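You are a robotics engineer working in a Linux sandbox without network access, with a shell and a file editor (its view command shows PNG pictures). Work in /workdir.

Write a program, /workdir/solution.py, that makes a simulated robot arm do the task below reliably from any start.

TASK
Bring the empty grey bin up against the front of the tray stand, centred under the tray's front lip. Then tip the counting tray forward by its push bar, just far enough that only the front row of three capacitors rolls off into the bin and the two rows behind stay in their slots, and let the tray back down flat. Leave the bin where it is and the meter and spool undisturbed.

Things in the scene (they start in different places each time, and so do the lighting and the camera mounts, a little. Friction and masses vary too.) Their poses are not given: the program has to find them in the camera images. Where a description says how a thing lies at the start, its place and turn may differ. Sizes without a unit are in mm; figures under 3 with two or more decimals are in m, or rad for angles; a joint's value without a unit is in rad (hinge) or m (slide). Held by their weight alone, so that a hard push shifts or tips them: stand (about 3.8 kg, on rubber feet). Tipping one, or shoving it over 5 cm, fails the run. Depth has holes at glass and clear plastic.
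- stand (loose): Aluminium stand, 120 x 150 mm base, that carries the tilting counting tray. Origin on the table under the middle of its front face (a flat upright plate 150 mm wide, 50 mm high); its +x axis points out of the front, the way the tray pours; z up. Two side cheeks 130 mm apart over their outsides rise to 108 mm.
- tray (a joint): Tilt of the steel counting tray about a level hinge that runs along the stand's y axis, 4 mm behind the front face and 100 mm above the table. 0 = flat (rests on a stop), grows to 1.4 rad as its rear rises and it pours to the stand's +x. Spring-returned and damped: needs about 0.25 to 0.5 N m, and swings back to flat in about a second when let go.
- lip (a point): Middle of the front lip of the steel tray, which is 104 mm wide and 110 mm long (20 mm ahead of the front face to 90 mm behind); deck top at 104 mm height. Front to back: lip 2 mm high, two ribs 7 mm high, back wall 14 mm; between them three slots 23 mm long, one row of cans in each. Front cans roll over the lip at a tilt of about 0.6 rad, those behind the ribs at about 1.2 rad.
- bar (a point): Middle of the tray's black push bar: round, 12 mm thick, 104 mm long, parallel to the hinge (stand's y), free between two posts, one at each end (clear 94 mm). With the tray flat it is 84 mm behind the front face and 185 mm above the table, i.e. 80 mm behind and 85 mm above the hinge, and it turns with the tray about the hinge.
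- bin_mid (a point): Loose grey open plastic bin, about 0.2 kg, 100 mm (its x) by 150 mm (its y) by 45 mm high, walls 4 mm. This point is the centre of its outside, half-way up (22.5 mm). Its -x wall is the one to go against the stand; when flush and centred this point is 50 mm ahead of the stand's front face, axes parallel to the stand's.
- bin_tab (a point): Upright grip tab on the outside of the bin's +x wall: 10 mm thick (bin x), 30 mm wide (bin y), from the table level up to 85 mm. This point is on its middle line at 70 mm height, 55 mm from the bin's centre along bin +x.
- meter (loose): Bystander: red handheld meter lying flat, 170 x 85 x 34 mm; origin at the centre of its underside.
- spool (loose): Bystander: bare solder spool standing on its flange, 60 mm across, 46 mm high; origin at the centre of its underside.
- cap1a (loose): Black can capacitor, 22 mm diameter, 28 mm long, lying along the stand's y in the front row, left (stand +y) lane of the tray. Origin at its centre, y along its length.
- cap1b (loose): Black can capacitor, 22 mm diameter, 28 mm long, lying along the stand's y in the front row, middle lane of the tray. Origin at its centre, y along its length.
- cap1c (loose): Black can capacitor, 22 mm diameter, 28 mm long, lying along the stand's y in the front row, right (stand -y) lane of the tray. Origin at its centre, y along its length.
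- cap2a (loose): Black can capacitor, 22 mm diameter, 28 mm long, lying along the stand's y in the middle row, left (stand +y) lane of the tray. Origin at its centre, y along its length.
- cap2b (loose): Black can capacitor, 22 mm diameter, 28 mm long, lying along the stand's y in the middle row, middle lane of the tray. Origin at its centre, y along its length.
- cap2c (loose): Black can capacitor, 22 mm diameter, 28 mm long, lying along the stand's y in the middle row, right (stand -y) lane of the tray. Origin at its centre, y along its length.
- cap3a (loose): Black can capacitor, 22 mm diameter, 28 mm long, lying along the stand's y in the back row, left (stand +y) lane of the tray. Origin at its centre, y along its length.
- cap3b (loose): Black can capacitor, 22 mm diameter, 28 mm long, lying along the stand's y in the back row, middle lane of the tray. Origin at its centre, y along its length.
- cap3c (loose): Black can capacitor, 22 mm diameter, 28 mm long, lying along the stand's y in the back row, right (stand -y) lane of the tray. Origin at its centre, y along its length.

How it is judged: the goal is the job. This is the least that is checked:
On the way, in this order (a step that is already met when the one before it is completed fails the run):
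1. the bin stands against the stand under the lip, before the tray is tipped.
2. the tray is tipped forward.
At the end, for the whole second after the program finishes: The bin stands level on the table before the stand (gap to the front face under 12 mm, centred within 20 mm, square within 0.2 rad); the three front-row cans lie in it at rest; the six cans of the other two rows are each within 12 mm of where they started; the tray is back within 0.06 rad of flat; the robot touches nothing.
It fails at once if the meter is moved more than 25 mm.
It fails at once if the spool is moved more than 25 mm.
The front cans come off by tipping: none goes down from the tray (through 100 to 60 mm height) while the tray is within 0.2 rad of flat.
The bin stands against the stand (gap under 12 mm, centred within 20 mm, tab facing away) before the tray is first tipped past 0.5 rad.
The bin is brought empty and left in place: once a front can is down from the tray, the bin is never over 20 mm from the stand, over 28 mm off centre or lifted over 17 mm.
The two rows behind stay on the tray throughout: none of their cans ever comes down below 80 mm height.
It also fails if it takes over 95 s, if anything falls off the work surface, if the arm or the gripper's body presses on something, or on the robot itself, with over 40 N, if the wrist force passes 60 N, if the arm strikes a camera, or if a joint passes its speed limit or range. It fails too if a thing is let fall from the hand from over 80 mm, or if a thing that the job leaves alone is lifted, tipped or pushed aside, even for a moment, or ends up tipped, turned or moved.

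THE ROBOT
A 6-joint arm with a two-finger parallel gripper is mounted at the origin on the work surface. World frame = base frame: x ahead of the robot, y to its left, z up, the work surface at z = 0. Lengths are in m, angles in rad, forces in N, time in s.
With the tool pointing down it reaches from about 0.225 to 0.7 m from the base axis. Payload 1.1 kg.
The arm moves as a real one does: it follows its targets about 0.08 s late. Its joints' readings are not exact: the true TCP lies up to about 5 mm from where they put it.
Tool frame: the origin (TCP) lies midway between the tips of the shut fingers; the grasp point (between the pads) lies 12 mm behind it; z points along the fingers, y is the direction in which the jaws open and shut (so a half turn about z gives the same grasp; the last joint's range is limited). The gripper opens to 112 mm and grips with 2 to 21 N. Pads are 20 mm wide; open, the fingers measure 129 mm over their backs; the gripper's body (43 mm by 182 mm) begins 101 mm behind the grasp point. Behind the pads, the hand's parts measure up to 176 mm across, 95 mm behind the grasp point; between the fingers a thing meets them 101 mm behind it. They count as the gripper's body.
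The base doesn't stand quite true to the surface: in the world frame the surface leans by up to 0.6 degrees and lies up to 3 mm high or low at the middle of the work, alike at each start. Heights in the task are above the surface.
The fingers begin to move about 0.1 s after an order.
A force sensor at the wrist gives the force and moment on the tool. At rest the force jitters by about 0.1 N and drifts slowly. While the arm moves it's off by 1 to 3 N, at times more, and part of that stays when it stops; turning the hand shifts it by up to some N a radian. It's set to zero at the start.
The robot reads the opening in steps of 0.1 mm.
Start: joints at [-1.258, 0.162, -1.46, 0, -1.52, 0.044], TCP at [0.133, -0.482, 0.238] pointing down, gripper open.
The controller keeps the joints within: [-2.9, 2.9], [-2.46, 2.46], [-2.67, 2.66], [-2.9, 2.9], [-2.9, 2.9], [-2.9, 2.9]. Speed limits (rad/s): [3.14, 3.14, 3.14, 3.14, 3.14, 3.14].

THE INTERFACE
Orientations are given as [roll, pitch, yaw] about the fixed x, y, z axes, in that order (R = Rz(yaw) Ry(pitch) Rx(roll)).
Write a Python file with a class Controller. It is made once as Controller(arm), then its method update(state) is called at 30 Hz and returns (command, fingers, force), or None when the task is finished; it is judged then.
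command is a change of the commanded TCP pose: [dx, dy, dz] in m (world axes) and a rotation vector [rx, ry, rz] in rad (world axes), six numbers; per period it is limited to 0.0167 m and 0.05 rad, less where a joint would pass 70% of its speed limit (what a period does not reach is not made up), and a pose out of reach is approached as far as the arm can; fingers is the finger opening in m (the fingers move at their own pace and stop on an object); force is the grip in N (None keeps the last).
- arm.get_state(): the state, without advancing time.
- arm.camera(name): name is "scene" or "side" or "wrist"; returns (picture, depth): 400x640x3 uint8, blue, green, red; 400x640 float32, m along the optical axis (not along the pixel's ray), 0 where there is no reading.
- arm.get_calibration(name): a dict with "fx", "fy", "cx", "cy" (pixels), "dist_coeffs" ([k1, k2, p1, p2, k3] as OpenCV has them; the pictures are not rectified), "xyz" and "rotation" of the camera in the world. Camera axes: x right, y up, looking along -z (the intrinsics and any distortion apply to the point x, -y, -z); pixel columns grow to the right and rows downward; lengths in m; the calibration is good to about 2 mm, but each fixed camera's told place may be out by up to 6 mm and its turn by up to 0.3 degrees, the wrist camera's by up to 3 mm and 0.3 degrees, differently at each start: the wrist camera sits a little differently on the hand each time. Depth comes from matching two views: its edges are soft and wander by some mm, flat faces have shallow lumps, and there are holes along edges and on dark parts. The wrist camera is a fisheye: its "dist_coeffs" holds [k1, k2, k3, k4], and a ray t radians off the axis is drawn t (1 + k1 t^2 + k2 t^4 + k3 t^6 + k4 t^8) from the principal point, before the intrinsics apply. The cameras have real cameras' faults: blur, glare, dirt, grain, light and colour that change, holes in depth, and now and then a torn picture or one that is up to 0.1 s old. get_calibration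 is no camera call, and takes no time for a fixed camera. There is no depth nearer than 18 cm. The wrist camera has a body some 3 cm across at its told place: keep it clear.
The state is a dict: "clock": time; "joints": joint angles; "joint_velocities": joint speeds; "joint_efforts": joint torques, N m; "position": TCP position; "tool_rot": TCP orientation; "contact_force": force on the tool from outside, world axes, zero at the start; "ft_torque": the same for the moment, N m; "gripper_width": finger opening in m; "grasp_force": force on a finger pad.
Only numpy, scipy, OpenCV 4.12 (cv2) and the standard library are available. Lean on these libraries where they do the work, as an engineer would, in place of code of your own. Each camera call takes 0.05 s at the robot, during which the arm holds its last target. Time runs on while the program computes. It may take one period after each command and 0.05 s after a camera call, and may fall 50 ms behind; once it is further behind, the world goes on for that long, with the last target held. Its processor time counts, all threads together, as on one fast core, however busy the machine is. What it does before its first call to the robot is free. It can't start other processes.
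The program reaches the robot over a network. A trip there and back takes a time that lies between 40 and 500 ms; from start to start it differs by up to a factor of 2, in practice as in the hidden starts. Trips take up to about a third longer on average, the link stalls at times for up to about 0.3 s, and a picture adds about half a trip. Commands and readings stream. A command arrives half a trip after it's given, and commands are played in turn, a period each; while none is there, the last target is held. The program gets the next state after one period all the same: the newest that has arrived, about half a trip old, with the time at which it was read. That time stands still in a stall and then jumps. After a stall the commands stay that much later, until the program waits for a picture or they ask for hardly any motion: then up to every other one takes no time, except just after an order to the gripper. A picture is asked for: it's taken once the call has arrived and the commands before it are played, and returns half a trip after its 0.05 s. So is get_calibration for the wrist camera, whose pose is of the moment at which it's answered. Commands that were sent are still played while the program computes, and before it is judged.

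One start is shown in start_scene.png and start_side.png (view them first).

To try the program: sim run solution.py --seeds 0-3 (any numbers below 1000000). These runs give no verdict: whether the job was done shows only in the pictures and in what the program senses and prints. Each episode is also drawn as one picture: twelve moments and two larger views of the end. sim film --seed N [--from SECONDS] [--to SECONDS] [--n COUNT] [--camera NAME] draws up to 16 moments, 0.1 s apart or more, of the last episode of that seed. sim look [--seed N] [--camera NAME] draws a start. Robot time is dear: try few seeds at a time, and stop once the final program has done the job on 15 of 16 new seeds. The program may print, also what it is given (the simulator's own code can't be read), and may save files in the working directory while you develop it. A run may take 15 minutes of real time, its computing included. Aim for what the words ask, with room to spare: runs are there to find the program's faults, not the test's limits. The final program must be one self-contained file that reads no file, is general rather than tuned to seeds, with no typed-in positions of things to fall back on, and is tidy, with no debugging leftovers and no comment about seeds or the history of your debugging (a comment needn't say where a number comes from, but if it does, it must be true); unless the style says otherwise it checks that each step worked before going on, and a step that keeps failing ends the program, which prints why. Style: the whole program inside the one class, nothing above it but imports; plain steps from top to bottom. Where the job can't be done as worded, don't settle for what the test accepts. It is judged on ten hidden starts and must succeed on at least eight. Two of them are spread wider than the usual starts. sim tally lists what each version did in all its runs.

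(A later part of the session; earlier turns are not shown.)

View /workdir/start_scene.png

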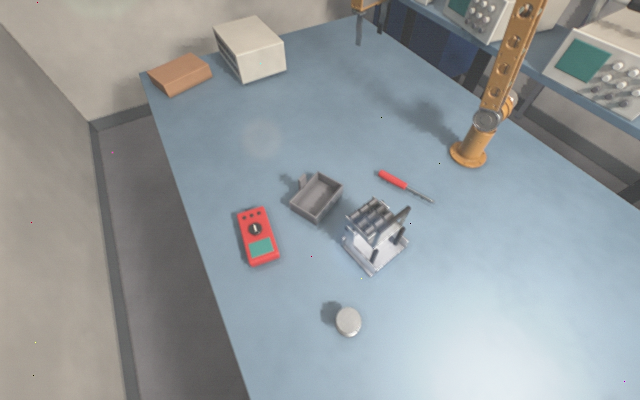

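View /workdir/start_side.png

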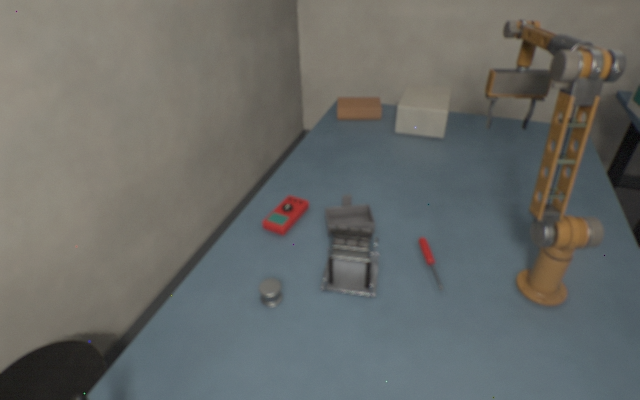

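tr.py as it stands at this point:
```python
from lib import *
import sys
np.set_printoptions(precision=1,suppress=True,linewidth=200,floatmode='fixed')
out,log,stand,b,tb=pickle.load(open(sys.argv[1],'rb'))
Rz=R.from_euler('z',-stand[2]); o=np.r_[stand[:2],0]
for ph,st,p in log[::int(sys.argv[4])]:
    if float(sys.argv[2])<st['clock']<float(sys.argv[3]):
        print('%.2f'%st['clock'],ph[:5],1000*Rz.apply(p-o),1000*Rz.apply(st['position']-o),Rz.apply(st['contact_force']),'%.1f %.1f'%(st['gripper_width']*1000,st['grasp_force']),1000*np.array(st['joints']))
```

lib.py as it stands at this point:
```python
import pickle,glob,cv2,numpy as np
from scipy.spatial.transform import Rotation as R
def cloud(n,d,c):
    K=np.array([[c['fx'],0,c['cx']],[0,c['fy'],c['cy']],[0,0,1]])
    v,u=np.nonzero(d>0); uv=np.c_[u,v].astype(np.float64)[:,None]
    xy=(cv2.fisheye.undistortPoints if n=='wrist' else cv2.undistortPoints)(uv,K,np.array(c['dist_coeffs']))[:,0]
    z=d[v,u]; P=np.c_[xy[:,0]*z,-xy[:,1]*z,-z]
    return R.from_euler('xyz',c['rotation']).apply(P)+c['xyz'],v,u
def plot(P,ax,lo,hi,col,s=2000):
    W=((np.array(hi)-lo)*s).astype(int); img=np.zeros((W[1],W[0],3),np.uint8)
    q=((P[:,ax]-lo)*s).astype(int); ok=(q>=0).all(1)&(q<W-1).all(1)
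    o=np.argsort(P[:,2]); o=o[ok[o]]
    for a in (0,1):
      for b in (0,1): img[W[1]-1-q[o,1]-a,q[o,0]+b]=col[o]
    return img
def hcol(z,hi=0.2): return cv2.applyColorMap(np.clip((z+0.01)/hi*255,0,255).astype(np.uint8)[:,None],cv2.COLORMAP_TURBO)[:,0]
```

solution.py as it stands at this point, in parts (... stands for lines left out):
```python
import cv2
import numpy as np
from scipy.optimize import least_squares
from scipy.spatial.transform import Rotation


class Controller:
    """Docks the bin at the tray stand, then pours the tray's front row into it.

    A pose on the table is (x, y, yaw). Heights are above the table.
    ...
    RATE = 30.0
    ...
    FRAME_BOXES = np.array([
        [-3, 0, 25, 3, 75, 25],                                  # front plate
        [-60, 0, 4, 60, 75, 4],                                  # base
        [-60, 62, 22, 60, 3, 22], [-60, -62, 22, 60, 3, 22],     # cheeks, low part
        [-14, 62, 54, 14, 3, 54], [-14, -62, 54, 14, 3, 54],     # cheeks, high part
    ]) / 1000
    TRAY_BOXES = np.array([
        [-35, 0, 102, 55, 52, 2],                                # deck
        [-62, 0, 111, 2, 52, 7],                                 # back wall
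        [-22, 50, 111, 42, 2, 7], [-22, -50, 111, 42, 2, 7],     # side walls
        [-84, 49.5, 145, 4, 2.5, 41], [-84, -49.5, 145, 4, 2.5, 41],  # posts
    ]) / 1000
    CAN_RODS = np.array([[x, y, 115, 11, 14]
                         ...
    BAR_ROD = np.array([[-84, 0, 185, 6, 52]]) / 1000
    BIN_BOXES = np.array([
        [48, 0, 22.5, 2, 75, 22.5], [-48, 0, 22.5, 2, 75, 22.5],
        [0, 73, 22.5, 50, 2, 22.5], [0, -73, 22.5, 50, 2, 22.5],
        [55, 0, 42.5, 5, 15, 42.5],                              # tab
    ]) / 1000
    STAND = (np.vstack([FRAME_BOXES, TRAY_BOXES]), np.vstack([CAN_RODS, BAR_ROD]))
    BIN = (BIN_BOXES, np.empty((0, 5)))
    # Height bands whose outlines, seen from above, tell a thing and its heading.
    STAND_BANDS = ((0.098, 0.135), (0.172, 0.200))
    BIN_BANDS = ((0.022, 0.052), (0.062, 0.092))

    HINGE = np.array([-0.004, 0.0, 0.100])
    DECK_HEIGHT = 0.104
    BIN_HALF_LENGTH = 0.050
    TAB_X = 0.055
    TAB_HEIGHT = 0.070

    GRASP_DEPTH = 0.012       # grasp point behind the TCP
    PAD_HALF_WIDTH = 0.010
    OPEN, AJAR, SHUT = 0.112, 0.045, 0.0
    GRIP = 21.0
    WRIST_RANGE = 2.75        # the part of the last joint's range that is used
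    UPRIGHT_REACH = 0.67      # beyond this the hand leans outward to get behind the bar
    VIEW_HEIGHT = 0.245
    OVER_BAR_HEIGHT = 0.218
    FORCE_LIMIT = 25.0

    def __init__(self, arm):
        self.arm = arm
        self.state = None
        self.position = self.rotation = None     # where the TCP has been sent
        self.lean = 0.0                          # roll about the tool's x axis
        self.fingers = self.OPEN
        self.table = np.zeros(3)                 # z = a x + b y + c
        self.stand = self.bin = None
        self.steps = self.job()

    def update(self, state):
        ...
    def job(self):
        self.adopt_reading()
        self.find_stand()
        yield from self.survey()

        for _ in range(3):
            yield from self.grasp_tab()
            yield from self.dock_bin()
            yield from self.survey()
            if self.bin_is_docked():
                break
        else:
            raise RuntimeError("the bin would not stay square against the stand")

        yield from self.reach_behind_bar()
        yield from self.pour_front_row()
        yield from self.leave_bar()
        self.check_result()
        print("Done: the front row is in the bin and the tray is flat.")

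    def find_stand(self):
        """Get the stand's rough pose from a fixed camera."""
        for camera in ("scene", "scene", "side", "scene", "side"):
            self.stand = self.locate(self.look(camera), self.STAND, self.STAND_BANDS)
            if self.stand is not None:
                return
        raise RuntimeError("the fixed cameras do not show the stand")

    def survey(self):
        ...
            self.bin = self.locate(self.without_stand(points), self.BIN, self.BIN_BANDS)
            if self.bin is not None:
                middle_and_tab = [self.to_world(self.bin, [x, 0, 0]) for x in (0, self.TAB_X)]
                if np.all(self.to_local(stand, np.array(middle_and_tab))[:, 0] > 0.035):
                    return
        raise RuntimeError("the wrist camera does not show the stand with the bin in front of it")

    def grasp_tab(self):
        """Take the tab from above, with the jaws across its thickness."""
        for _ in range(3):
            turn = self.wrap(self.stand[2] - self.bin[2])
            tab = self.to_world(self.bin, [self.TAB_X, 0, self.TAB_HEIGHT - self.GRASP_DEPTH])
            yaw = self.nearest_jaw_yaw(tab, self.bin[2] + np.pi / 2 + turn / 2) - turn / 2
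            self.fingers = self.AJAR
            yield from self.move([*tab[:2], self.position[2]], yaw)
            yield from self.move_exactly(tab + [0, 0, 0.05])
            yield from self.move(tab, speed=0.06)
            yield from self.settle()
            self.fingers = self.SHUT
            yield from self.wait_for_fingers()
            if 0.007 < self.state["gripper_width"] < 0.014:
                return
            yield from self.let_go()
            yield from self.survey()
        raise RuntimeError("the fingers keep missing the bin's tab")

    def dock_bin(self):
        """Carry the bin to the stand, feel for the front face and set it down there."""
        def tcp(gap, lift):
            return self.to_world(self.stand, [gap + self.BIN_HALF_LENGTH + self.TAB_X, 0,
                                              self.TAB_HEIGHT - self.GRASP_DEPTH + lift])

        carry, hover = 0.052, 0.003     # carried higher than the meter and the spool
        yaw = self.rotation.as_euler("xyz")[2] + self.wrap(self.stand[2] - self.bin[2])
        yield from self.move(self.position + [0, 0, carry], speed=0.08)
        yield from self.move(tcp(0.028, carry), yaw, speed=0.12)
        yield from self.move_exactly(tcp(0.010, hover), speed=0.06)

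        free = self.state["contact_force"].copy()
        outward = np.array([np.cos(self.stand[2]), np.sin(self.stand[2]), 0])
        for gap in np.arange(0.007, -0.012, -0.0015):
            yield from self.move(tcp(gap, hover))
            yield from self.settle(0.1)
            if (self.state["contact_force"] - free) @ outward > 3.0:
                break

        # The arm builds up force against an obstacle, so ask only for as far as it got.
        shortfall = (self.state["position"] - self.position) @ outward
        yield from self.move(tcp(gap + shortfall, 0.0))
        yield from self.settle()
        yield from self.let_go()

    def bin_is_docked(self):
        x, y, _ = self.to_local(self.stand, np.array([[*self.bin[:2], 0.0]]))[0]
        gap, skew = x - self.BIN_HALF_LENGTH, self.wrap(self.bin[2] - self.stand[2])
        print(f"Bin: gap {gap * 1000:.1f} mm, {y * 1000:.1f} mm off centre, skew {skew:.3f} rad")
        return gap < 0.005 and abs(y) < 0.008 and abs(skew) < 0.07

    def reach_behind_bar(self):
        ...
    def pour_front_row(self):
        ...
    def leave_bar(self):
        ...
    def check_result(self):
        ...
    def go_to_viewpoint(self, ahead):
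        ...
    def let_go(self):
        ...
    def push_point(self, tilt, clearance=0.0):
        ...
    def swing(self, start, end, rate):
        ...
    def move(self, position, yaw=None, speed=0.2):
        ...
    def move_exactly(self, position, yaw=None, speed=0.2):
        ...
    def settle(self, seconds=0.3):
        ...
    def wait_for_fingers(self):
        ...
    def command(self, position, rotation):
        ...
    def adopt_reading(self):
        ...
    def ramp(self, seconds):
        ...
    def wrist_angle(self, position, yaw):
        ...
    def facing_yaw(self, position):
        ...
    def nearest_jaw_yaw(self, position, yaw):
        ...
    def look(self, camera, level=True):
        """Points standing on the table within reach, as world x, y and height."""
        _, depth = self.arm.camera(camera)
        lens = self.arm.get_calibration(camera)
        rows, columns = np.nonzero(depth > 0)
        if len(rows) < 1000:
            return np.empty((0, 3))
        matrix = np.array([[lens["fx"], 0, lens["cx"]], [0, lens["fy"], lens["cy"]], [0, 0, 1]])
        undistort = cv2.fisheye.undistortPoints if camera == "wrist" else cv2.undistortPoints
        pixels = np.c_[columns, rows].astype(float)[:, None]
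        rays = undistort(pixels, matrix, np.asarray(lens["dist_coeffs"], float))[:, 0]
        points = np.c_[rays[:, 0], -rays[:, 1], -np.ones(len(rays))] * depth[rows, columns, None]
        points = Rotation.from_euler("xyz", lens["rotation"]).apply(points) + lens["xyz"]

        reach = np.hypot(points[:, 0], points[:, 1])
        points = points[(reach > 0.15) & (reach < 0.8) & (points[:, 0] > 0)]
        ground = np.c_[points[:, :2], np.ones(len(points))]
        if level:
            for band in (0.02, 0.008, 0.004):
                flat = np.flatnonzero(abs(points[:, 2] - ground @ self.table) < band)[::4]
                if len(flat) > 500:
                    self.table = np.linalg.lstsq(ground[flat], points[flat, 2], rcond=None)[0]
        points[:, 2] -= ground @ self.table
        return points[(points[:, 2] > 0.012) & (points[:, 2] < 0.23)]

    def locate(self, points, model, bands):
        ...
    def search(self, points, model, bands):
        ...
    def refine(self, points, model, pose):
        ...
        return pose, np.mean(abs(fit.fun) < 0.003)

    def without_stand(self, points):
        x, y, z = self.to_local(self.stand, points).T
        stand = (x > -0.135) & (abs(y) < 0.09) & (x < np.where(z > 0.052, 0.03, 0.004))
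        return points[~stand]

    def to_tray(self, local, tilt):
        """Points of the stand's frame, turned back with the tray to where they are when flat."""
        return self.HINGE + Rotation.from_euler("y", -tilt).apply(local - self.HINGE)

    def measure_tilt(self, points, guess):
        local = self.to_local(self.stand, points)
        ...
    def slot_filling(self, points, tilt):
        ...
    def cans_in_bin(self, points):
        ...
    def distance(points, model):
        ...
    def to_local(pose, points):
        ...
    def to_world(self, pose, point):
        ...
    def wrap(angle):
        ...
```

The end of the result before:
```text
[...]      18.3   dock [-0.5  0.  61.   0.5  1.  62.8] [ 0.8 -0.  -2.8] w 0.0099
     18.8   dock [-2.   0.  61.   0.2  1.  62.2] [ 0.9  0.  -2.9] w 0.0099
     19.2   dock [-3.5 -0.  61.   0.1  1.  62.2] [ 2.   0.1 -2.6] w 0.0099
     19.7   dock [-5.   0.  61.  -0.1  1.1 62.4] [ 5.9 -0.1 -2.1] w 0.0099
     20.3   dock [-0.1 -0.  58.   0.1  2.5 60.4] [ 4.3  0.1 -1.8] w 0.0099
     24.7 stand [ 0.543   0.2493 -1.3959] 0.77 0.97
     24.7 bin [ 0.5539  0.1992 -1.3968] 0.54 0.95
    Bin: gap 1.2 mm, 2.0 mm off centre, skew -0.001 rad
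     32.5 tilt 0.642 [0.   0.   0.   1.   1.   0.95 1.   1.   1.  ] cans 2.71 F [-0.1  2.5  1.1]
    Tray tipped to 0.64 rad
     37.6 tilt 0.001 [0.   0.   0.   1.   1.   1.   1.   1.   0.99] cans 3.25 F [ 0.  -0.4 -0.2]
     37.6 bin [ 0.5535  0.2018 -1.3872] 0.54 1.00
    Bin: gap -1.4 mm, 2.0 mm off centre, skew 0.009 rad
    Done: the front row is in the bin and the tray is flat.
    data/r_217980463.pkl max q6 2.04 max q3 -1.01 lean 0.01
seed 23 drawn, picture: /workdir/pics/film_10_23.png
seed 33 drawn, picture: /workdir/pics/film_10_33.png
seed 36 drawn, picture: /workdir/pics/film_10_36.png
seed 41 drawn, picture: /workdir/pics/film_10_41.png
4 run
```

```bash
cd /workdir; python3 tr.py data/r_217959636.pkl 11 17 4 | cut -c1-110; cat > top.py <<'E'
from lib import *
import sys
rows=[]
for f in sys.argv[1:]:
    out,log,stand,b,tb=pickle.load(open(f,'rb'))
    n,im,d,c,st=[o for o in out if o[0]=='wrist'][0]
    P,_,_=cloud(n,d,c); P[:,2]-=np.c_[P[:,:2],np.ones(len(P))]@tb
    Q=R.from_euler('z',-stand[2]).apply(P-[*stand[:2],0])
    img=plot(Q,[0,1],[-0.15,-0.25],[0.35,0.25],hcol(Q[:,2],0.12),1600)
    px=lambda x,y:(int((x+.15)*1600),int((.25-y)*1600))
    cv2.rectangle(img,px(0,-.075),px(.1,.075),(255,255,255),1); rows.append(img)
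cv2.imwrite('m.png',np.hstack(rows))
E
python3 top.py data/r_217959636.pkl data/r_217978115.pkl
```

View /workdir/pics/film_10_33.png

View /workdir/m.png

```text
11.12 grasp [242.2 -10.9  58.8] [241.0 -10.8  59.9] [ 0.6 -0.2 -0.2] 37.7 0.0 [  -39.9   460.9 -1497.6    -0.1
11.27 grasp [242.2 -10.9  58.8] [241.0 -10.8  59.9] [ 1.0 -0.0 -0.0] 19.5 0.0 [  -39.9   460.9 -1497.6    -0.1
11.55 dock_ [242.2 -10.9  59.2] [241.0 -10.8  59.9] [ 0.9 -0.4 -0.4] 9.9 21.0 [  -39.6   460.9 -1497.6    -0.7
11.80 dock_ [242.2 -10.9  66.9] [241.0 -10.8  59.9] [ 0.8 -0.3 -0.5] 9.9 21.0 [  -39.6   460.9 -1497.6    -0.7
11.97 dock_ [242.2 -10.9  80.9] [241.0 -10.8  59.9] [ 0.7 -0.5 -0.2] 9.9 21.0 [  -39.6   460.9 -1497.6    -0.7
12.10 dock_ [242.2 -10.9  96.1] [241.3 -13.9  61.9] [ 0.7 -0.6 -3.6] 9.9 21.0 [  -39.7   458.8 -1495.7    -0.6
12.23 dock_ [242.2 -10.9 107.6] [241.4 -13.4  76.6] [ 0.4 -0.4 -2.5] 9.9 21.0 [  -40.1   445.3 -1478.6    -0.6
12.37 dock_ [241.8 -10.9 110.8] [241.2 -10.0  94.9] [ 1.7  0.2 -1.8] 9.9 21.0 [  -40.3   429.7 -1456.2    -0.4
12.50 dock_ [233.0 -10.0 110.7] [241.2 -11.0 108.1] [ 0.8 -0.0 -1.7] 9.9 21.0 [  -40.2   419.0 -1439.4    -0.3
12.62 dock_ [215.6  -8.3 110.6] [241.2 -11.2 112.2] [ 0.7 -0.3 -2.0] 9.9 21.0 [  -40.2   415.9 -1433.8    -0.2
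12.74 dock_ [193.4  -6.0 110.5] [239.3 -10.6 113.1] [ 1.9 -0.6 -2.7] 9.9 21.0 [  -35.1   416.1 -1431.8    -4.0
12.89 dock_ [170.3  -3.7 110.3] [218.6  -8.3 113.7] [ 0.6 -0.3 -1.6] 9.9 21.0 [   -2.4   423.2 -1420.1     0.7
12.94 dock_ [150.1  -1.7 110.2] [210.4  -7.6 113.4] [ 0.5  0.3 -2.5] 9.9 21.0 [   11.4   427.6 -1415.0     0.8
12.99 dock_ [136.5  -0.3 110.1] [201.7  -6.9 113.1] [ 1.0  0.2 -1.9] 9.9 21.0 [   26.0   432.4 -1409.1     0.8
13.30 dock_ [132.9   0.0 109.8] [168.8  -3.5 112.2] [ 2.3  0.5 -2.9] 9.9 21.0 [   83.5   456.1 -1378.8    -6.2
13.43 dock_ [131.4  -0.0 105.6] [152.9  -2.0 111.5] [ 0.2  0.0 -1.8] 9.9 21.0 [  105.7   467.5 -1363.9     0.2
13.57 dock_ [128.3  -0.0  97.3] [134.1  -1.1 111.3] [ 0.3 -0.7 -2.9] 9.9 21.0 [  135.6   479.5 -1347.4     0.5
13.69 dock_ [124.5  -0.0  86.9] [129.1  -0.6 111.1] [ 0.3  0.1 -2.6] 9.9 21.0 [  143.4   484.0 -1341.5     0.5
13.83 dock_ [120.6  -0.0  76.2] [129.4   1.2 109.2] [ 0.8 -0.1 -2.1] 9.9 21.0 [  142.6   487.2 -1341.5    -0.3
13.96 dock_ [117.3  -0.0  67.1] [129.2   2.8 103.5] [ 1.0 -1.7  2.2] 9.9 21.0 [  142.3   492.8 -1347.0    -0.5
14.07 dock_ [115.3  -0.0  61.7] [126.4   4.0  97.1] [ 1.1 -2.1  4.0] 9.9 21.0 [  146.5   498.7 -1353.8    -1.2
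14.23 dock_ [115.0  -0.0  60.9] [120.1   1.9  81.1] [ 0.8 -0.5  2.6] 9.9 21.0 [  157.4   513.8 -1370.0    -1.2
14.36 dock_ [115.0  -0.0  60.9] [118.0   4.4  79.7] [ 2.6 -4.2 18.9] 9.9 21.0 [  162.2   516.9 -1369.4    -6.4
14.50 dock_ [114.7   9.3  78.8] [115.6   8.3  79.3] [ 3.3 -4.5 21.9] 10.0 21.0 [  164.7   519.0 -1367.8    -7.
14.82 dock_ [114.8   5.4  71.3] [114.7   9.5  79.2] [ 3.3 -4.1 21.6] 10.0 21.0 [  165.5   519.8 -1366.9    -7.
14.96 dock_ [115.0   0.8  62.5] [114.7   9.6  79.1] [ 3.9 -5.2 22.9] 10.0 21.0 [  165.5   520.3 -1366.3    -8.
```

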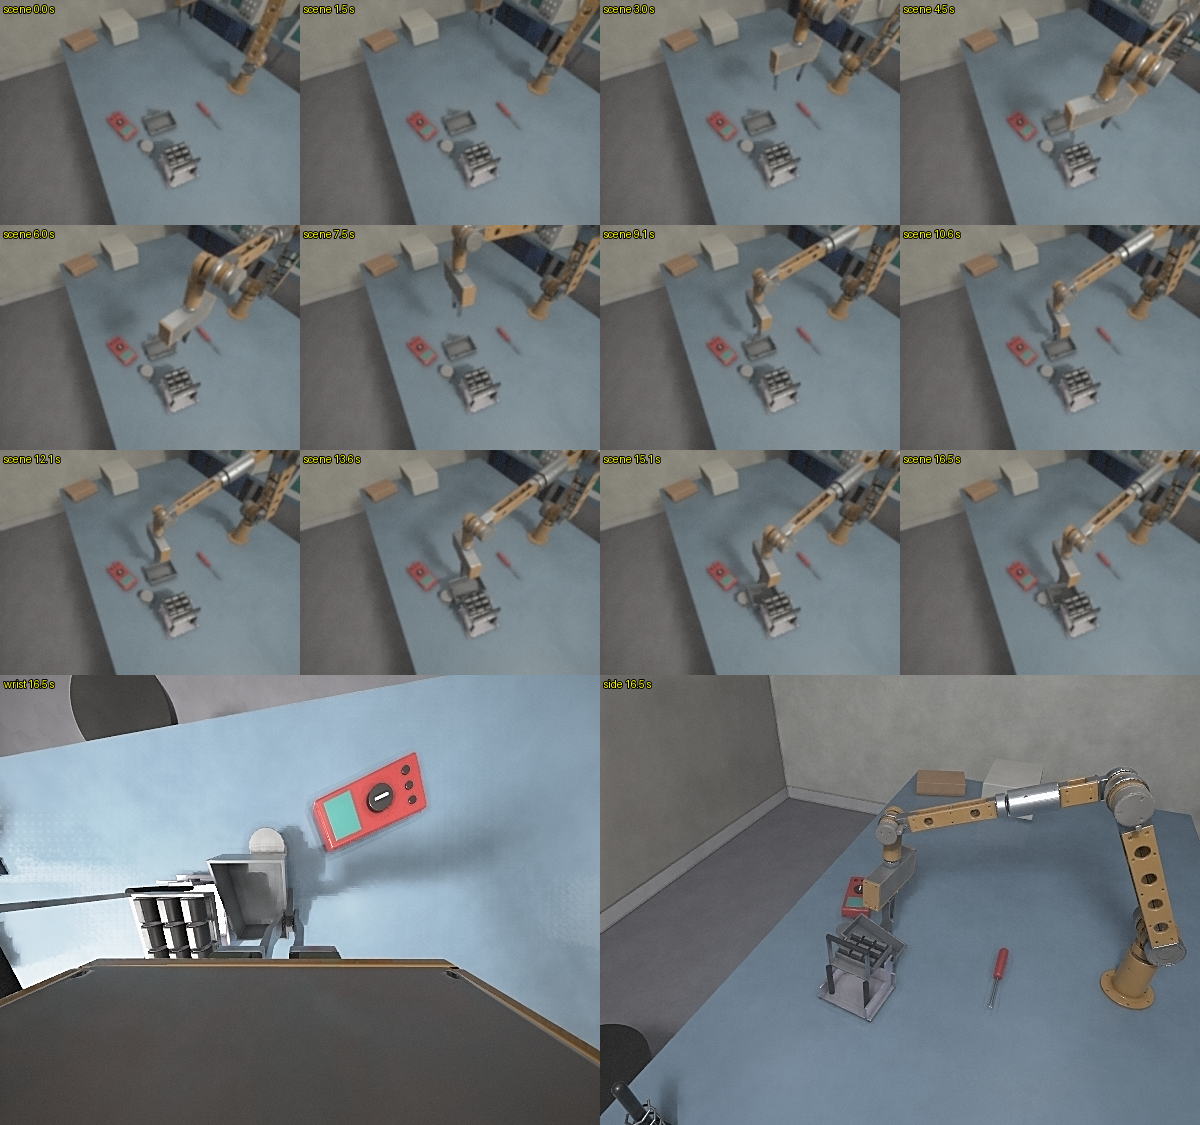

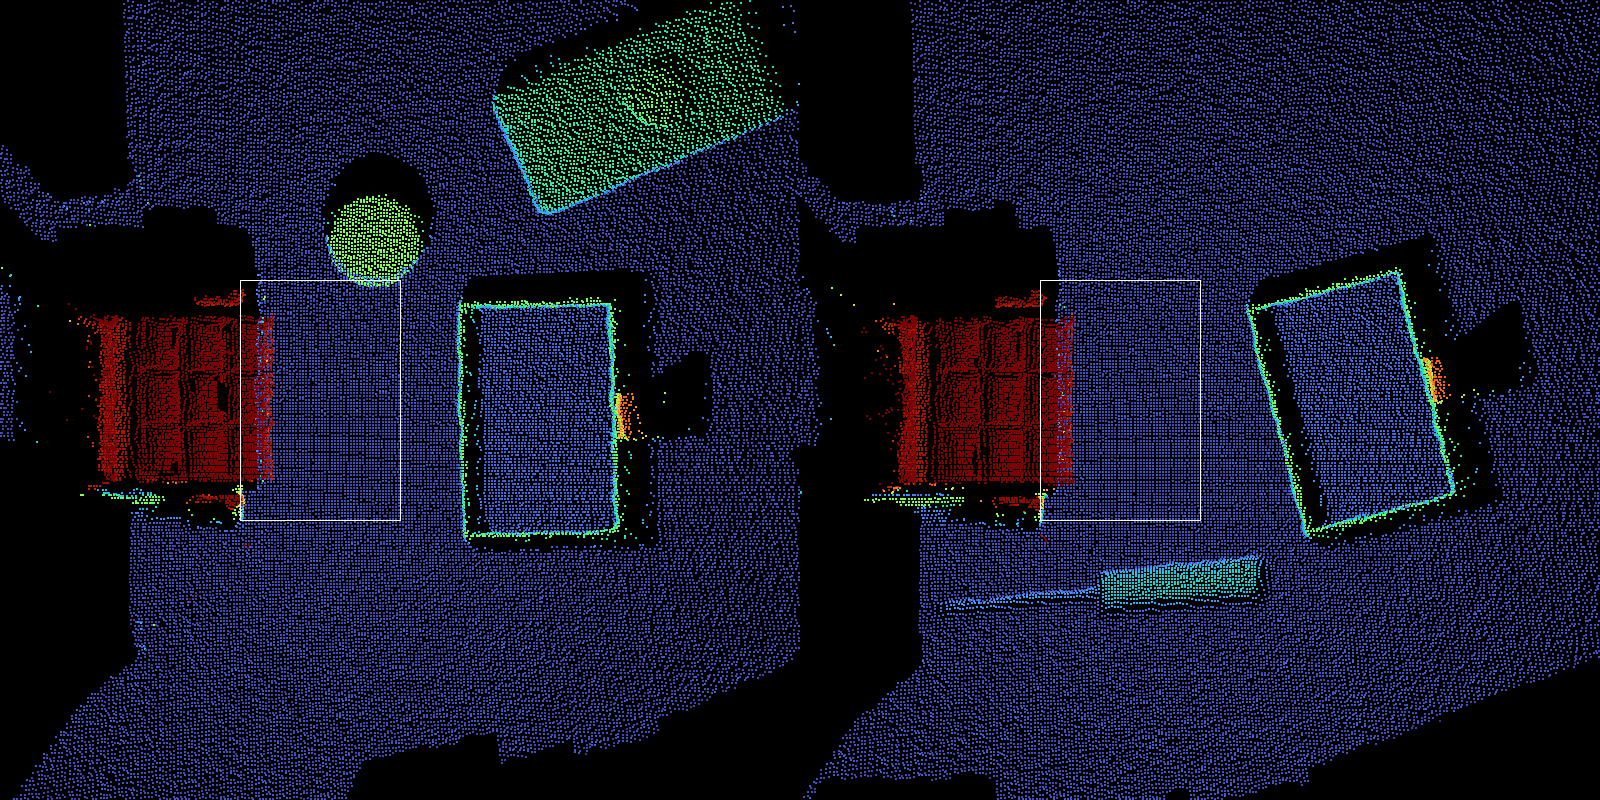

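```bash
cd /workdir; cat > ob.py <<'E'
from lib import *
from solution import Controller
from scipy.spatial import cKDTree
import sys
class A:
    def camera(s,n): return s.o[1],s.o[2]
    def get_calibration(s,n): return s.o[3]
rows=[]
for f in sorted(glob.glob('data/*.pkl')):
    out=pickle.load(open(f,'rb'))[0]
    a=A(); c=Controller(a); col=[]
    for o,rad,k in ((out[0],0.007,7),(out[9] if 'p_' in f else out[1],0.0045,7)):
        a.o=o; P=c.look(o[0]); c.stand=c.locate(P,c.STAND,c.STAND_BANDS); c.bin=c.locate(c.without_stand(P),c.BIN,c.BIN_BANDS)
        P,_,_=cloud(o[0],o[2],o[3]); P[:,2]-=np.c_[P[:,:2],np.ones(len(P))]@c.table
        P=P[(P[:,2]>0.005)&(P[:,2]<0.06)]
        B=c.to_local(c.bin,P); Q=c.to_local(c.stand,P[(abs(B[:,0]-0.005)>0.067)|(abs(B[:,1])>0.087)])
        Q=Q[(Q[:,0]>-0.1)&(Q[:,0]<0.2)&(abs(Q[:,1])<0.2)]
        n=cKDTree(Q).query_ball_point(Q,rad,return_length=True)
        C=hcol(Q[:,2],0.06); C[n<k]=(70,70,70); C[(n>=k)&(Q[:,2]<0.012)]=(255,0,255)
        img=plot(Q,[0,1],[-0.05,-0.2],[0.2,0.2],C,1400)
        px=lambda x,y:(int((x+.05)*1400),int((.2-y)*1400))
        cv2.rectangle(img,px(0,-.075),px(.128,.075),(255,255,255),1); img[:,0]=255; col.append(img)
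    rows.append(np.vstack(col))
cv2.imwrite('m.png',np.hstack(rows[:5]));cv2.imwrite('m2.png',np.hstack(rows[5:]))
E
python3 ob.py; ls data
```

View /workdir/m.png

View /workdir/m2.png

```text
p_217320074.pkl
r_217667282.pkl
r_217751814.pkl
r_217755997.pkl
r_217757986.pkl
r_217758991.pkl
r_217959636.pkl
r_217978115.pkl
r_217980119.pkl
r_217980463.pkl
```

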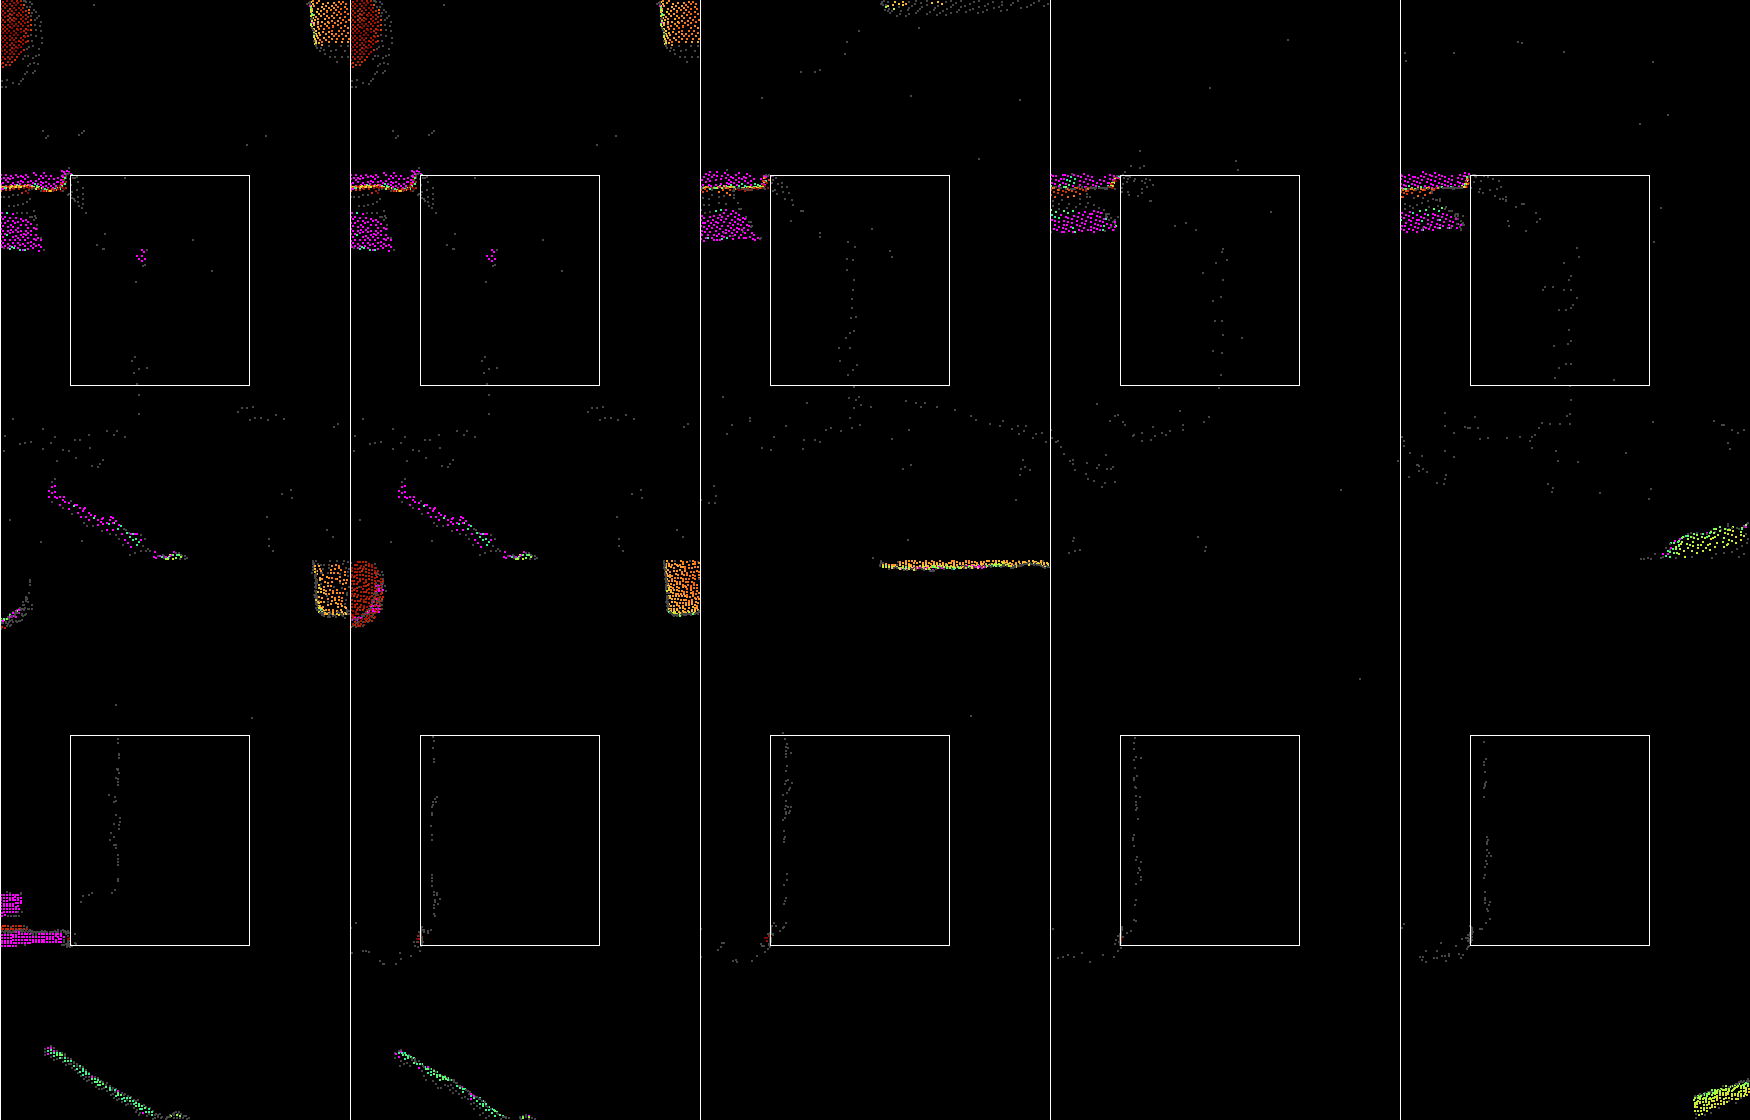

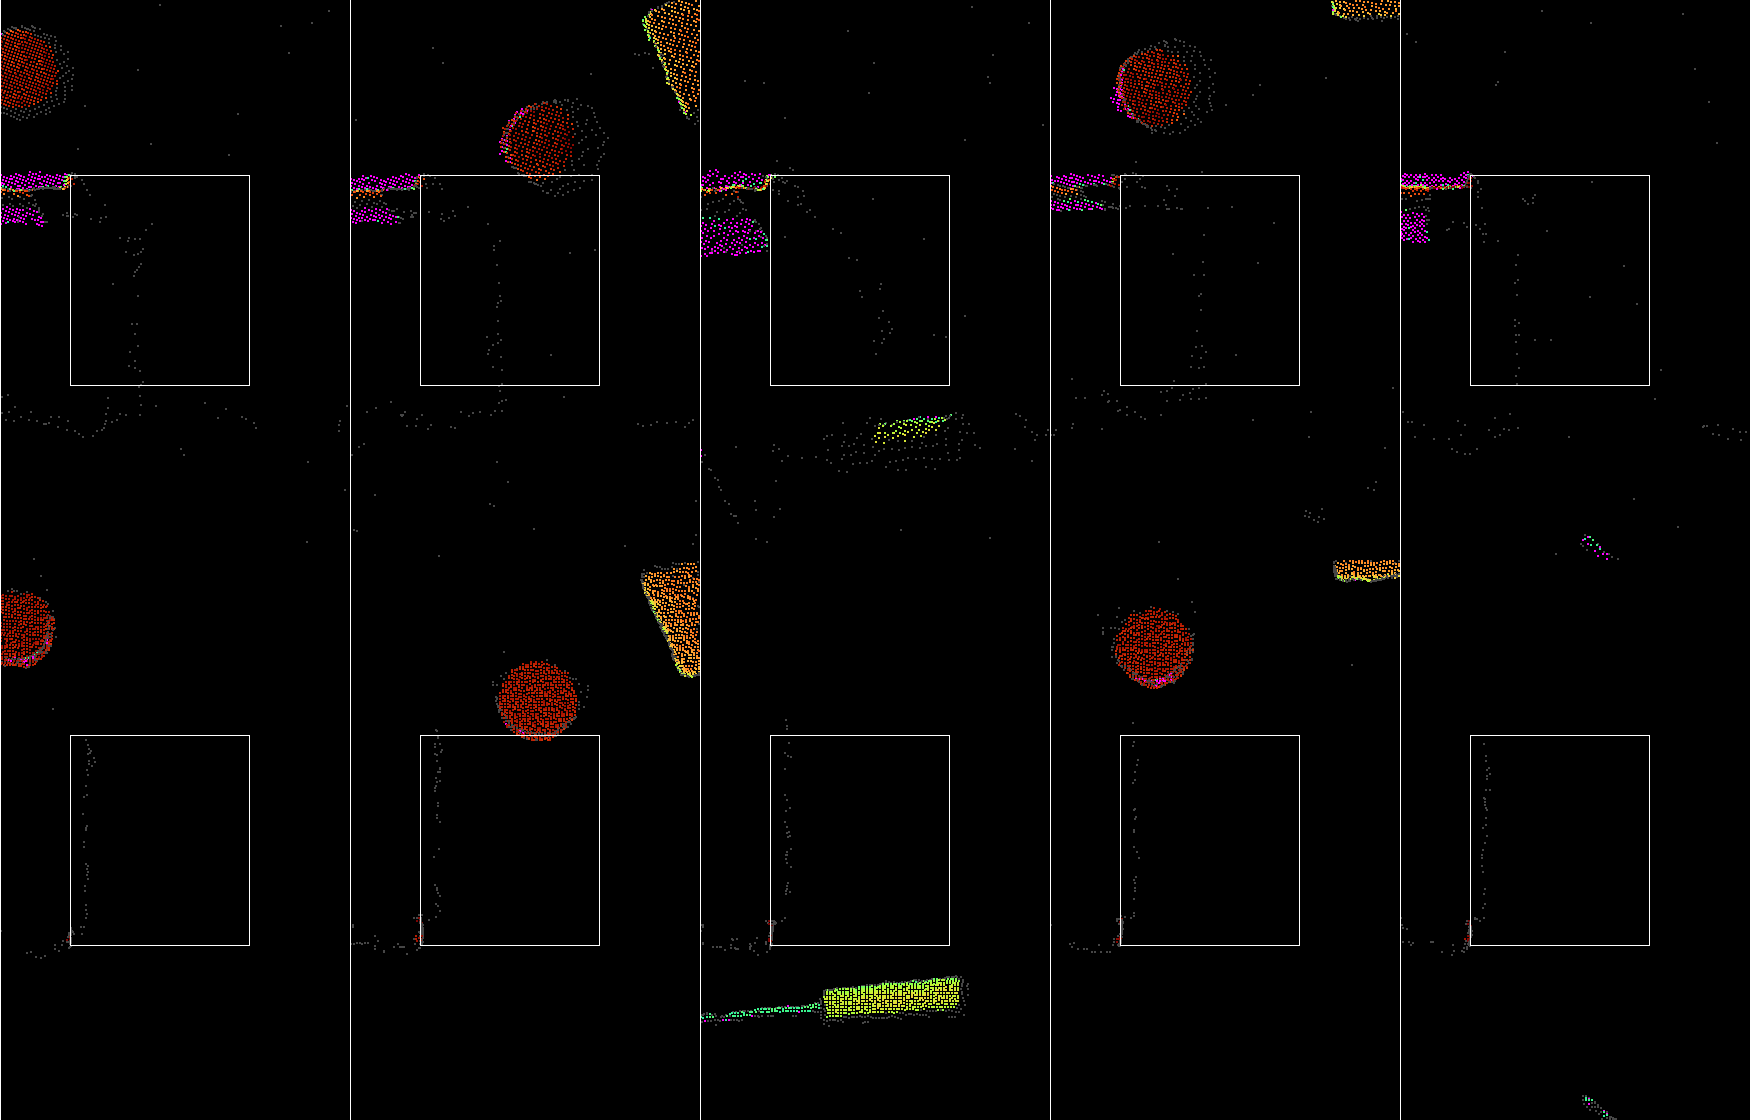

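```bash
cd /workdir; python3 - <<'E'
s=open('solution.py').read()
def rep(a,b):
    global s
    assert s.count(a)==1,a
    s=s.replace(a,b)
rep("from scipy.spatial.transform","from scipy.spatial import cKDTree\nfrom scipy.spatial.transform")
rep("""    BIN_HALF_LENGTH = 0.050
""","""    BIN_HALF_LENGTH, BIN_HALF_WIDTH = 0.050, 0.075
""")
rep("    FORCE_LIMIT = 25.0\n","""    CARRY_LIFT = 0.056        # the bin passes over the meter and the spool
    APPROACH_GAP = 0.030      # the raised bin stops short of the tray's lip
    FORCE_LIMIT = 20.0
""")
rep("""        self.stand = self.bin = None
""","""        self.stand = self.bin = None
        self.berth = 0.0                         # the bin's place along the stand's y
""")
rep("""        self.find_stand()
        yield from self.survey()

""","""        far_view = self.find_stand()
        near_view = yield from self.survey()
        self.choose_berth(far_view, near_view)

""")
rep("""            self.stand = self.locate(self.look(camera), self.STAND, self.STAND_BANDS)
            if self.stand is not None:
                return
""","""            points = self.look(camera)
            self.stand = self.locate(points, self.STAND, self.STAND_BANDS)
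            if self.stand is not None:
                return points
""")
rep("""> 0.035):
                    return
""","""> 0.035):
                    return points
""")
rep('''    def grasp_tab(self):
''','''    def choose_berth(self, far_view, near_view):
        """Centre the bin, or move it aside by the least that keeps it clear of other things."""
        # Glare can blank a thing's depth in one camera, so both views are used.
        stand_from_afar, _ = self.refine(far_view, self.STAND, self.stand)
        clutter = np.vstack([self.clutter(self.to_local(stand_from_afar, far_view), 0.007),
                             self.clutter(self.to_local(self.stand, near_view), 0.0045)])
        if len(clutter) == 0:
            return
        berths = np.array(sorted(range(-17, 18), key=abs)) / 1000
        half = self.BIN_HALF_LENGTH + self.APPROACH_GAP / 2
        swept = [np.array([[half, y, 0, half, self.BIN_HALF_WIDTH, 1]]) for y in berths]
        room = np.array([self.distance(clutter, (box, self.NO_RODS)).min() for box in swept])
        if room.max() < 0.001:
            raise RuntimeError("something stands where the bin has to go")
        self.berth = berths[np.argmax(room >= min(0.007, room.max()))]
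        if self.berth:
            print(f"Something stands close by: the bin goes {self.berth * 1000:.0f} mm off centre")

    def grasp_tab(self):
''')
rep("""    BIN = (BIN_BOXES, np.empty((0, 5)))
""","""    NO_RODS = np.empty((0, 5))
    BIN = (BIN_BOXES, NO_RODS)
""")
rep("""self.TAB_X, 0,
                                              self.TAB_HEIGHT""","""self.TAB_X, self.berth,
                                              self.TAB_HEIGHT""")
rep("carry, hover = 0.052, 0.003     # carried higher than the meter and the spool","hover = 0.003")
rep("[0, 0, carry]","[0, 0, self.CARRY_LIFT]")
rep("self.move(tcp(0.028, carry), yaw, speed=0.12)","self.move_exactly(tcp(self.APPROACH_GAP, self.CARRY_LIFT), yaw, speed=0.09)")
rep("tcp(0.010, hover), speed=0.06","tcp(0.010, hover), speed=0.035")
rep("return gap < 0.005 and abs(y) < 0.008 and abs(skew) < 0.07","centred = abs(y - self.berth) < 0.008 and abs(y) < 0.0195\n        return gap < 0.005 and centred and abs(skew) < 0.07")
rep("(points[:, 2] > 0.012) & (points[:, 2] < 0.23)","(points[:, 2] > 0.010) & (points[:, 2] < 0.23)")
rep('''    def to_tray(self''','''    def clutter(self, local, spacing):
        """Of points in the stand's frame, those on solid things beside the bin's berth."""
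        x, y, z = local.T
        middle = self.to_local(self.stand, np.array([*self.bin[:2], 0.0]))
        in_bin_frame = self.to_local([*middle[:2], self.bin[2] - self.stand[2]], local)
        on_bin = (abs(in_bin_frame[:, 0] - 0.005) < 0.067) & (abs(in_bin_frame[:, 1]) < 0.087)
        local = local[(x > 0.010) & (x < 0.2) & (abs(y) < 0.15) & (z < 0.06) & ~on_bin]
        # Stray points along depth edges are sparse; real surfaces are dense and broad.
        for radius, least in ((spacing, 7), (0.015, 15)):
            local = local[cKDTree(local).query_ball_point(local, radius, return_length=True) >= least]
        return local

    def to_tray(self''')
open('solution.py','w').write(s)
E
cat > off2.py <<'E'
from lib import *
from solution import Controller
class A:
    def camera(s,n): return s.o[1],s.o[2]
    def get_calibration(s,n): return s.o[3]
for f in sorted(glob.glob('data/r_*.pkl')):
    out=pickle.load(open(f,'rb'))[0]
    a=A(); c=Controller(a); a.o=out[0]; far=c.find_stand(); a.o=out[1]; P=c.look('wrist')
    c.stand=c.locate(P,c.STAND,c.STAND_BANDS); c.bin=c.locate(c.without_stand(P),c.BIN,c.BIN_BANDS)
    c.choose_berth(far,P); print(f,c.berth)
E
python3 off2.py && cat solution.py wrap.txt > dev.py && sim run dev.py --seeds 33,25,37
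```

```text
data/r_217667282.pkl 0.0
data/r_217751814.pkl 0.0
data/r_217755997.pkl 0.0
data/r_217757986.pkl 0.0
data/r_217758991.pkl 0.0
Something stands close by: the bin goes -12 mm off centre
data/r_217959636.pkl -0.012
data/r_217978115.pkl 0.0
data/r_217980119.pkl 0.0
data/r_217980463.pkl 0.0
seed 33: ran (40.0 s, 1.6 s of it while the program computed)
  peaks (forces smoothed over 0.04 s; joint_speed as a share of its limit): {'wrist_N': 6.84, 'joint_speed': 0.5}
  printed:
      0.0 stand [ 0.6145  0.198  -1.6936] 0.68 0.86
      4.4 stand [ 0.6172  0.1923 -1.6962] 0.76 0.98
      4.4 bin [ 0.5806  0.0081 -1.6711] 0.69 0.98
      4.4 stand [ 0.6146  0.198  -1.6939] 0.69 0.86
    Something stands close by: the bin goes -12 mm off centre
     18.2   dock [ 10.  -12.   61.   10.2 -12.2  60.7] [ 1.1 -0.3 -2.2] w 0.0099
     18.7   dock [  7.  -12.   61.    8.8 -12.7  60.1] [ 1.  -0.  -2.3] w 0.0099
     19.1   dock [  5.5 -12.   61.    4.8 -12.2  61.1] [ 1.2 -0.2 -2.5] w 0.0099
     19.5   dock [  4.  -12.   61.    4.1 -11.8  61.2] [ 0.8 -0.  -2.2] w 0.0099
     19.9   dock [  2.5 -12.   61.    3.6 -11.5  61.2] [ 1.  -0.  -2.4] w 0.0099
     20.3   dock [  1.  -12.   61.   -0.2 -12.1  61.2] [ 1.2 -0.2 -2.3] w 0.0099
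     20.7   dock [ -0.5 -12.   61.   -0.8 -11.9  61.2] [ 1.3 -0.1 -2.2] w 0.0099
     21.1   dock [ -2.  -12.   60.9  -1.4 -11.6  61.2] [ 0.9 -0.1 -2.3] w 0.0099
     21.5   dock [ -3.5 -12.   60.9  -2.6 -11.6  61.2] [ 1.3 -0.3 -2.4] w 0.0099
     21.9   dock [ -5.  -12.   60.9  -3.1 -11.4  61.3] [ 2.3 -0.5 -1.7] w 0.0099
     22.3   dock [ -6.5 -12.   60.9  -3.2 -11.4  61.3] [ 6.2 -0.3 -1. ] w 0.0099
     22.9   dock [ -3.2 -12.   57.9  -3.2 -10.5  59.8] [ 6.2 -0.8 -0.8] w 0.0099
     27.1 stand [ 0.6179  0.1922 -1.6951] 0.73 0.96
     27.1 bin [ 0.6019  0.1428 -1.6925] 0.51 0.88
    Bin: gap 1.0 mm, -9.7 mm off centre, skew 0.003 rad
     33.3 tilt 0.644 [0.   0.   0.   0.99 0.89 0.97 1.   1.   1.  ] cans 2.54 F [0.9 3.  0.7]
    Tray tipped to 0.64 rad
     38.2 tilt -0.014 [0.   0.   0.   0.99 0.99 0.92 0.95 0.83 1.  ] cans 2.69 F [0.4 0.1 0.4]
     38.2 bin [ 0.6028  0.1453 -1.6525] 0.51 0.82
    Bin: gap -1.5 mm, -9.1 mm off centre, skew 0.043 rad
    Done: the front row is in the bin and the tray is flat.
    data/r_218150025.pkl max q6 2.22 max q3 -0.86 lean 0.13
seed 25: ran (38.55 s, 1.48 s of it while the program computed)
  peaks (forces smoothed over 0.04 s; joint_speed as a share of its limit): {'wrist_N': 6.47, 'joint_speed': 0.49}
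  printed:
      0.0 stand [ 0.5343  0.0061 -1.6409] 0.58 0.81
      3.5 stand [ 0.5414  0.0082 -1.6355] 0.76 0.97
      3.5 bin [ 0.5062 -0.1306 -1.4409] 0.65 0.97
      3.5 stand [ 0.5342  0.0062 -1.6454] 0.65 0.82
     16.4   dock [ 4.  -0.  61.1  4.2 -0.2 61. ] [-0.1  0.  -2.8] w 0.0099
     16.9   dock [ 2.5 -0.  61.1  2.2 -0.  61.1] [ 0.3 -0.1 -2.6] w 0.0099
     17.2   dock [ 1.  -0.  61.1  1.9 -0.2 61.1] [-0.1  0.1 -2.7] w 0.0099
     17.7   dock [-0.5 -0.  61.1  1.5 -0.  61.4] [ 1.4 -0.  -2.3] w 0.0099
     18.1   dock [-2.  -0.  61.1  1.4 -0.  61.5] [ 5.6 -0.1 -1.7] w 0.0099
     18.7   dock [ 1.4  0.  58.1  1.5  0.7 59.6] [ 4.7 -0.4 -1.3] w 0.0099
     22.8 stand [ 0.5423  0.0079 -1.6333] 0.76 0.97
     22.8 bin [ 0.5394 -0.0438 -1.6381] 0.57 0.95
    Bin: gap 1.7 mm, 0.3 mm off centre, skew -0.005 rad
     29.5 tilt 0.609 [0.73 0.76 0.72 0.91 0.91 1.   1.   1.   1.  ] cans 0.12 F [2.6 2.8 2.1]
     31.1 tilt 0.670 [0.   0.   0.   0.93 0.95 0.94 1.   1.   1.  ] cans 2.89 F [0.2 2.9 0.8]
    Tray tipped to 0.67 rad
     36.4 tilt -0.004 [0. 0. 0. 1. 1. 1. 1. 1. 1.] cans 2.71 F [-0.2 -0.   0. ]
     36.4 bin [ 0.5396 -0.0427 -1.6313] 0.57 1.00
     36.4 tilt -0.001 [0. 0. 0. 1. 1. 1. 1. 1. 1.] cans 2.78 F [-0.2 -0.   0. ]
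     36.4 bin [ 0.5395 -0.0428 -1.6324] 0.57 0.99
    Bin: gap 0.8 mm, 0.3 mm off centre, skew 0.001 rad
    Done: the front row is in the bin and the tray is flat.
    data/r_218150484.pkl max q6 1.90 max q3 -1.30 lean 0.01
seed 37: ran (37.92 s, 1.36 s of it while the program computed)
  peaks (forces smoothed over 0.04 s; joint_speed as a share of its limit): {'wrist_N': 6.77, 'joint_speed': 0.52}
  printed:
      0.0 stand [ 0.6243  0.1877 -1.4661] 0.68 0.88
      4.2 stand [ 0.6227  0.182  -1.4626] 0.77 0.97
      4.2 bin [ 0.635   0.0148 -1.7704] 0.67 0.98
      4.2 stand [ 0.6246  0.1879 -1.4643] 0.67 0.88
     16.9   dock [ 7.  -0.  56.2 11.7 -0.2 56. ] [ 2.6  0.9 -1.6] w 0.0099
     17.3   dock [ 5.5  0.  56.2  8.8 -0.2 56. ] [ 3.1  0.7 -1.8] w 0.0099
     17.7   dock [ 4.  -0.  56.2  5.8 -0.2 56. ] [ 2.7  1.1 -2. ] w 0.0099
     18.1   dock [ 2.5  0.  56.1  5.6 -0.2 56. ] [ 2.8  1.1 -2.1] w 0.0099
     18.4   dock [ 1.  -0.  56.1  4.8 -0.3 56. ] [ 2.7  1.  -1.7] w 0.0099
     18.8   dock [-0.5  0.  56.1  2.6 -0.3 55.8] [ 2.7  0.7 -1.6] w 0.0099
     19.2   dock [-2.  -0.  56.1  1.  -0.4 55.8] [ 2.4  1.  -1.8] w 0.0099
     19.7   dock [-3.5  0.  56.1  0.5 -0.  56.2] [ 3.4  0.7 -1.5] w 0.0099
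     20.1   dock [-5.  -0.  56.1  0.3  0.  56.4] [ 5.8  0.6 -0.9] w 0.0099
     20.7   dock [ 0.3  0.  53.1  0.6  1.3 54.6] [3.9 0.  0.4] w 0.0099
     24.8 stand [ 0.624   0.1822 -1.4574] 0.78 0.97
     24.8 bin [ 0.6294  0.1303 -1.4714] 0.57 0.95
    Bin: gap 2.1 mm, -0.6 mm off centre, skew -0.014 rad
     31.4 tilt 0.615 [0.   0.   0.   0.95 0.97 0.92 1.   1.   1.  ] cans 3.18 F [1.3 3.5 1.1]
    Tray tipped to 0.61 rad
     36.1 tilt -0.004 [0.   0.   0.   1.   0.99 0.99 1.   0.88 0.98] cans 3.41 F [ 0.2  0.4 -0.1]
     36.1 bin [ 0.6288  0.1331 -1.4572] 0.57 0.98
    Bin: gap -0.7 mm, -0.8 mm off centre, skew 0.000 rad
    Done: the front row is in the bin and the tray is flat.
    data/r_218148915.pkl max q6 1.95 max q3 -0.86 lean 0.04
seed 25 drawn, picture: /workdir/pics/film_13_25.png
seed 33 drawn, picture: /workdir/pics/film_13_33.png
seed 37 drawn, picture: /workdir/pics/film_13_37.png
3 run
```

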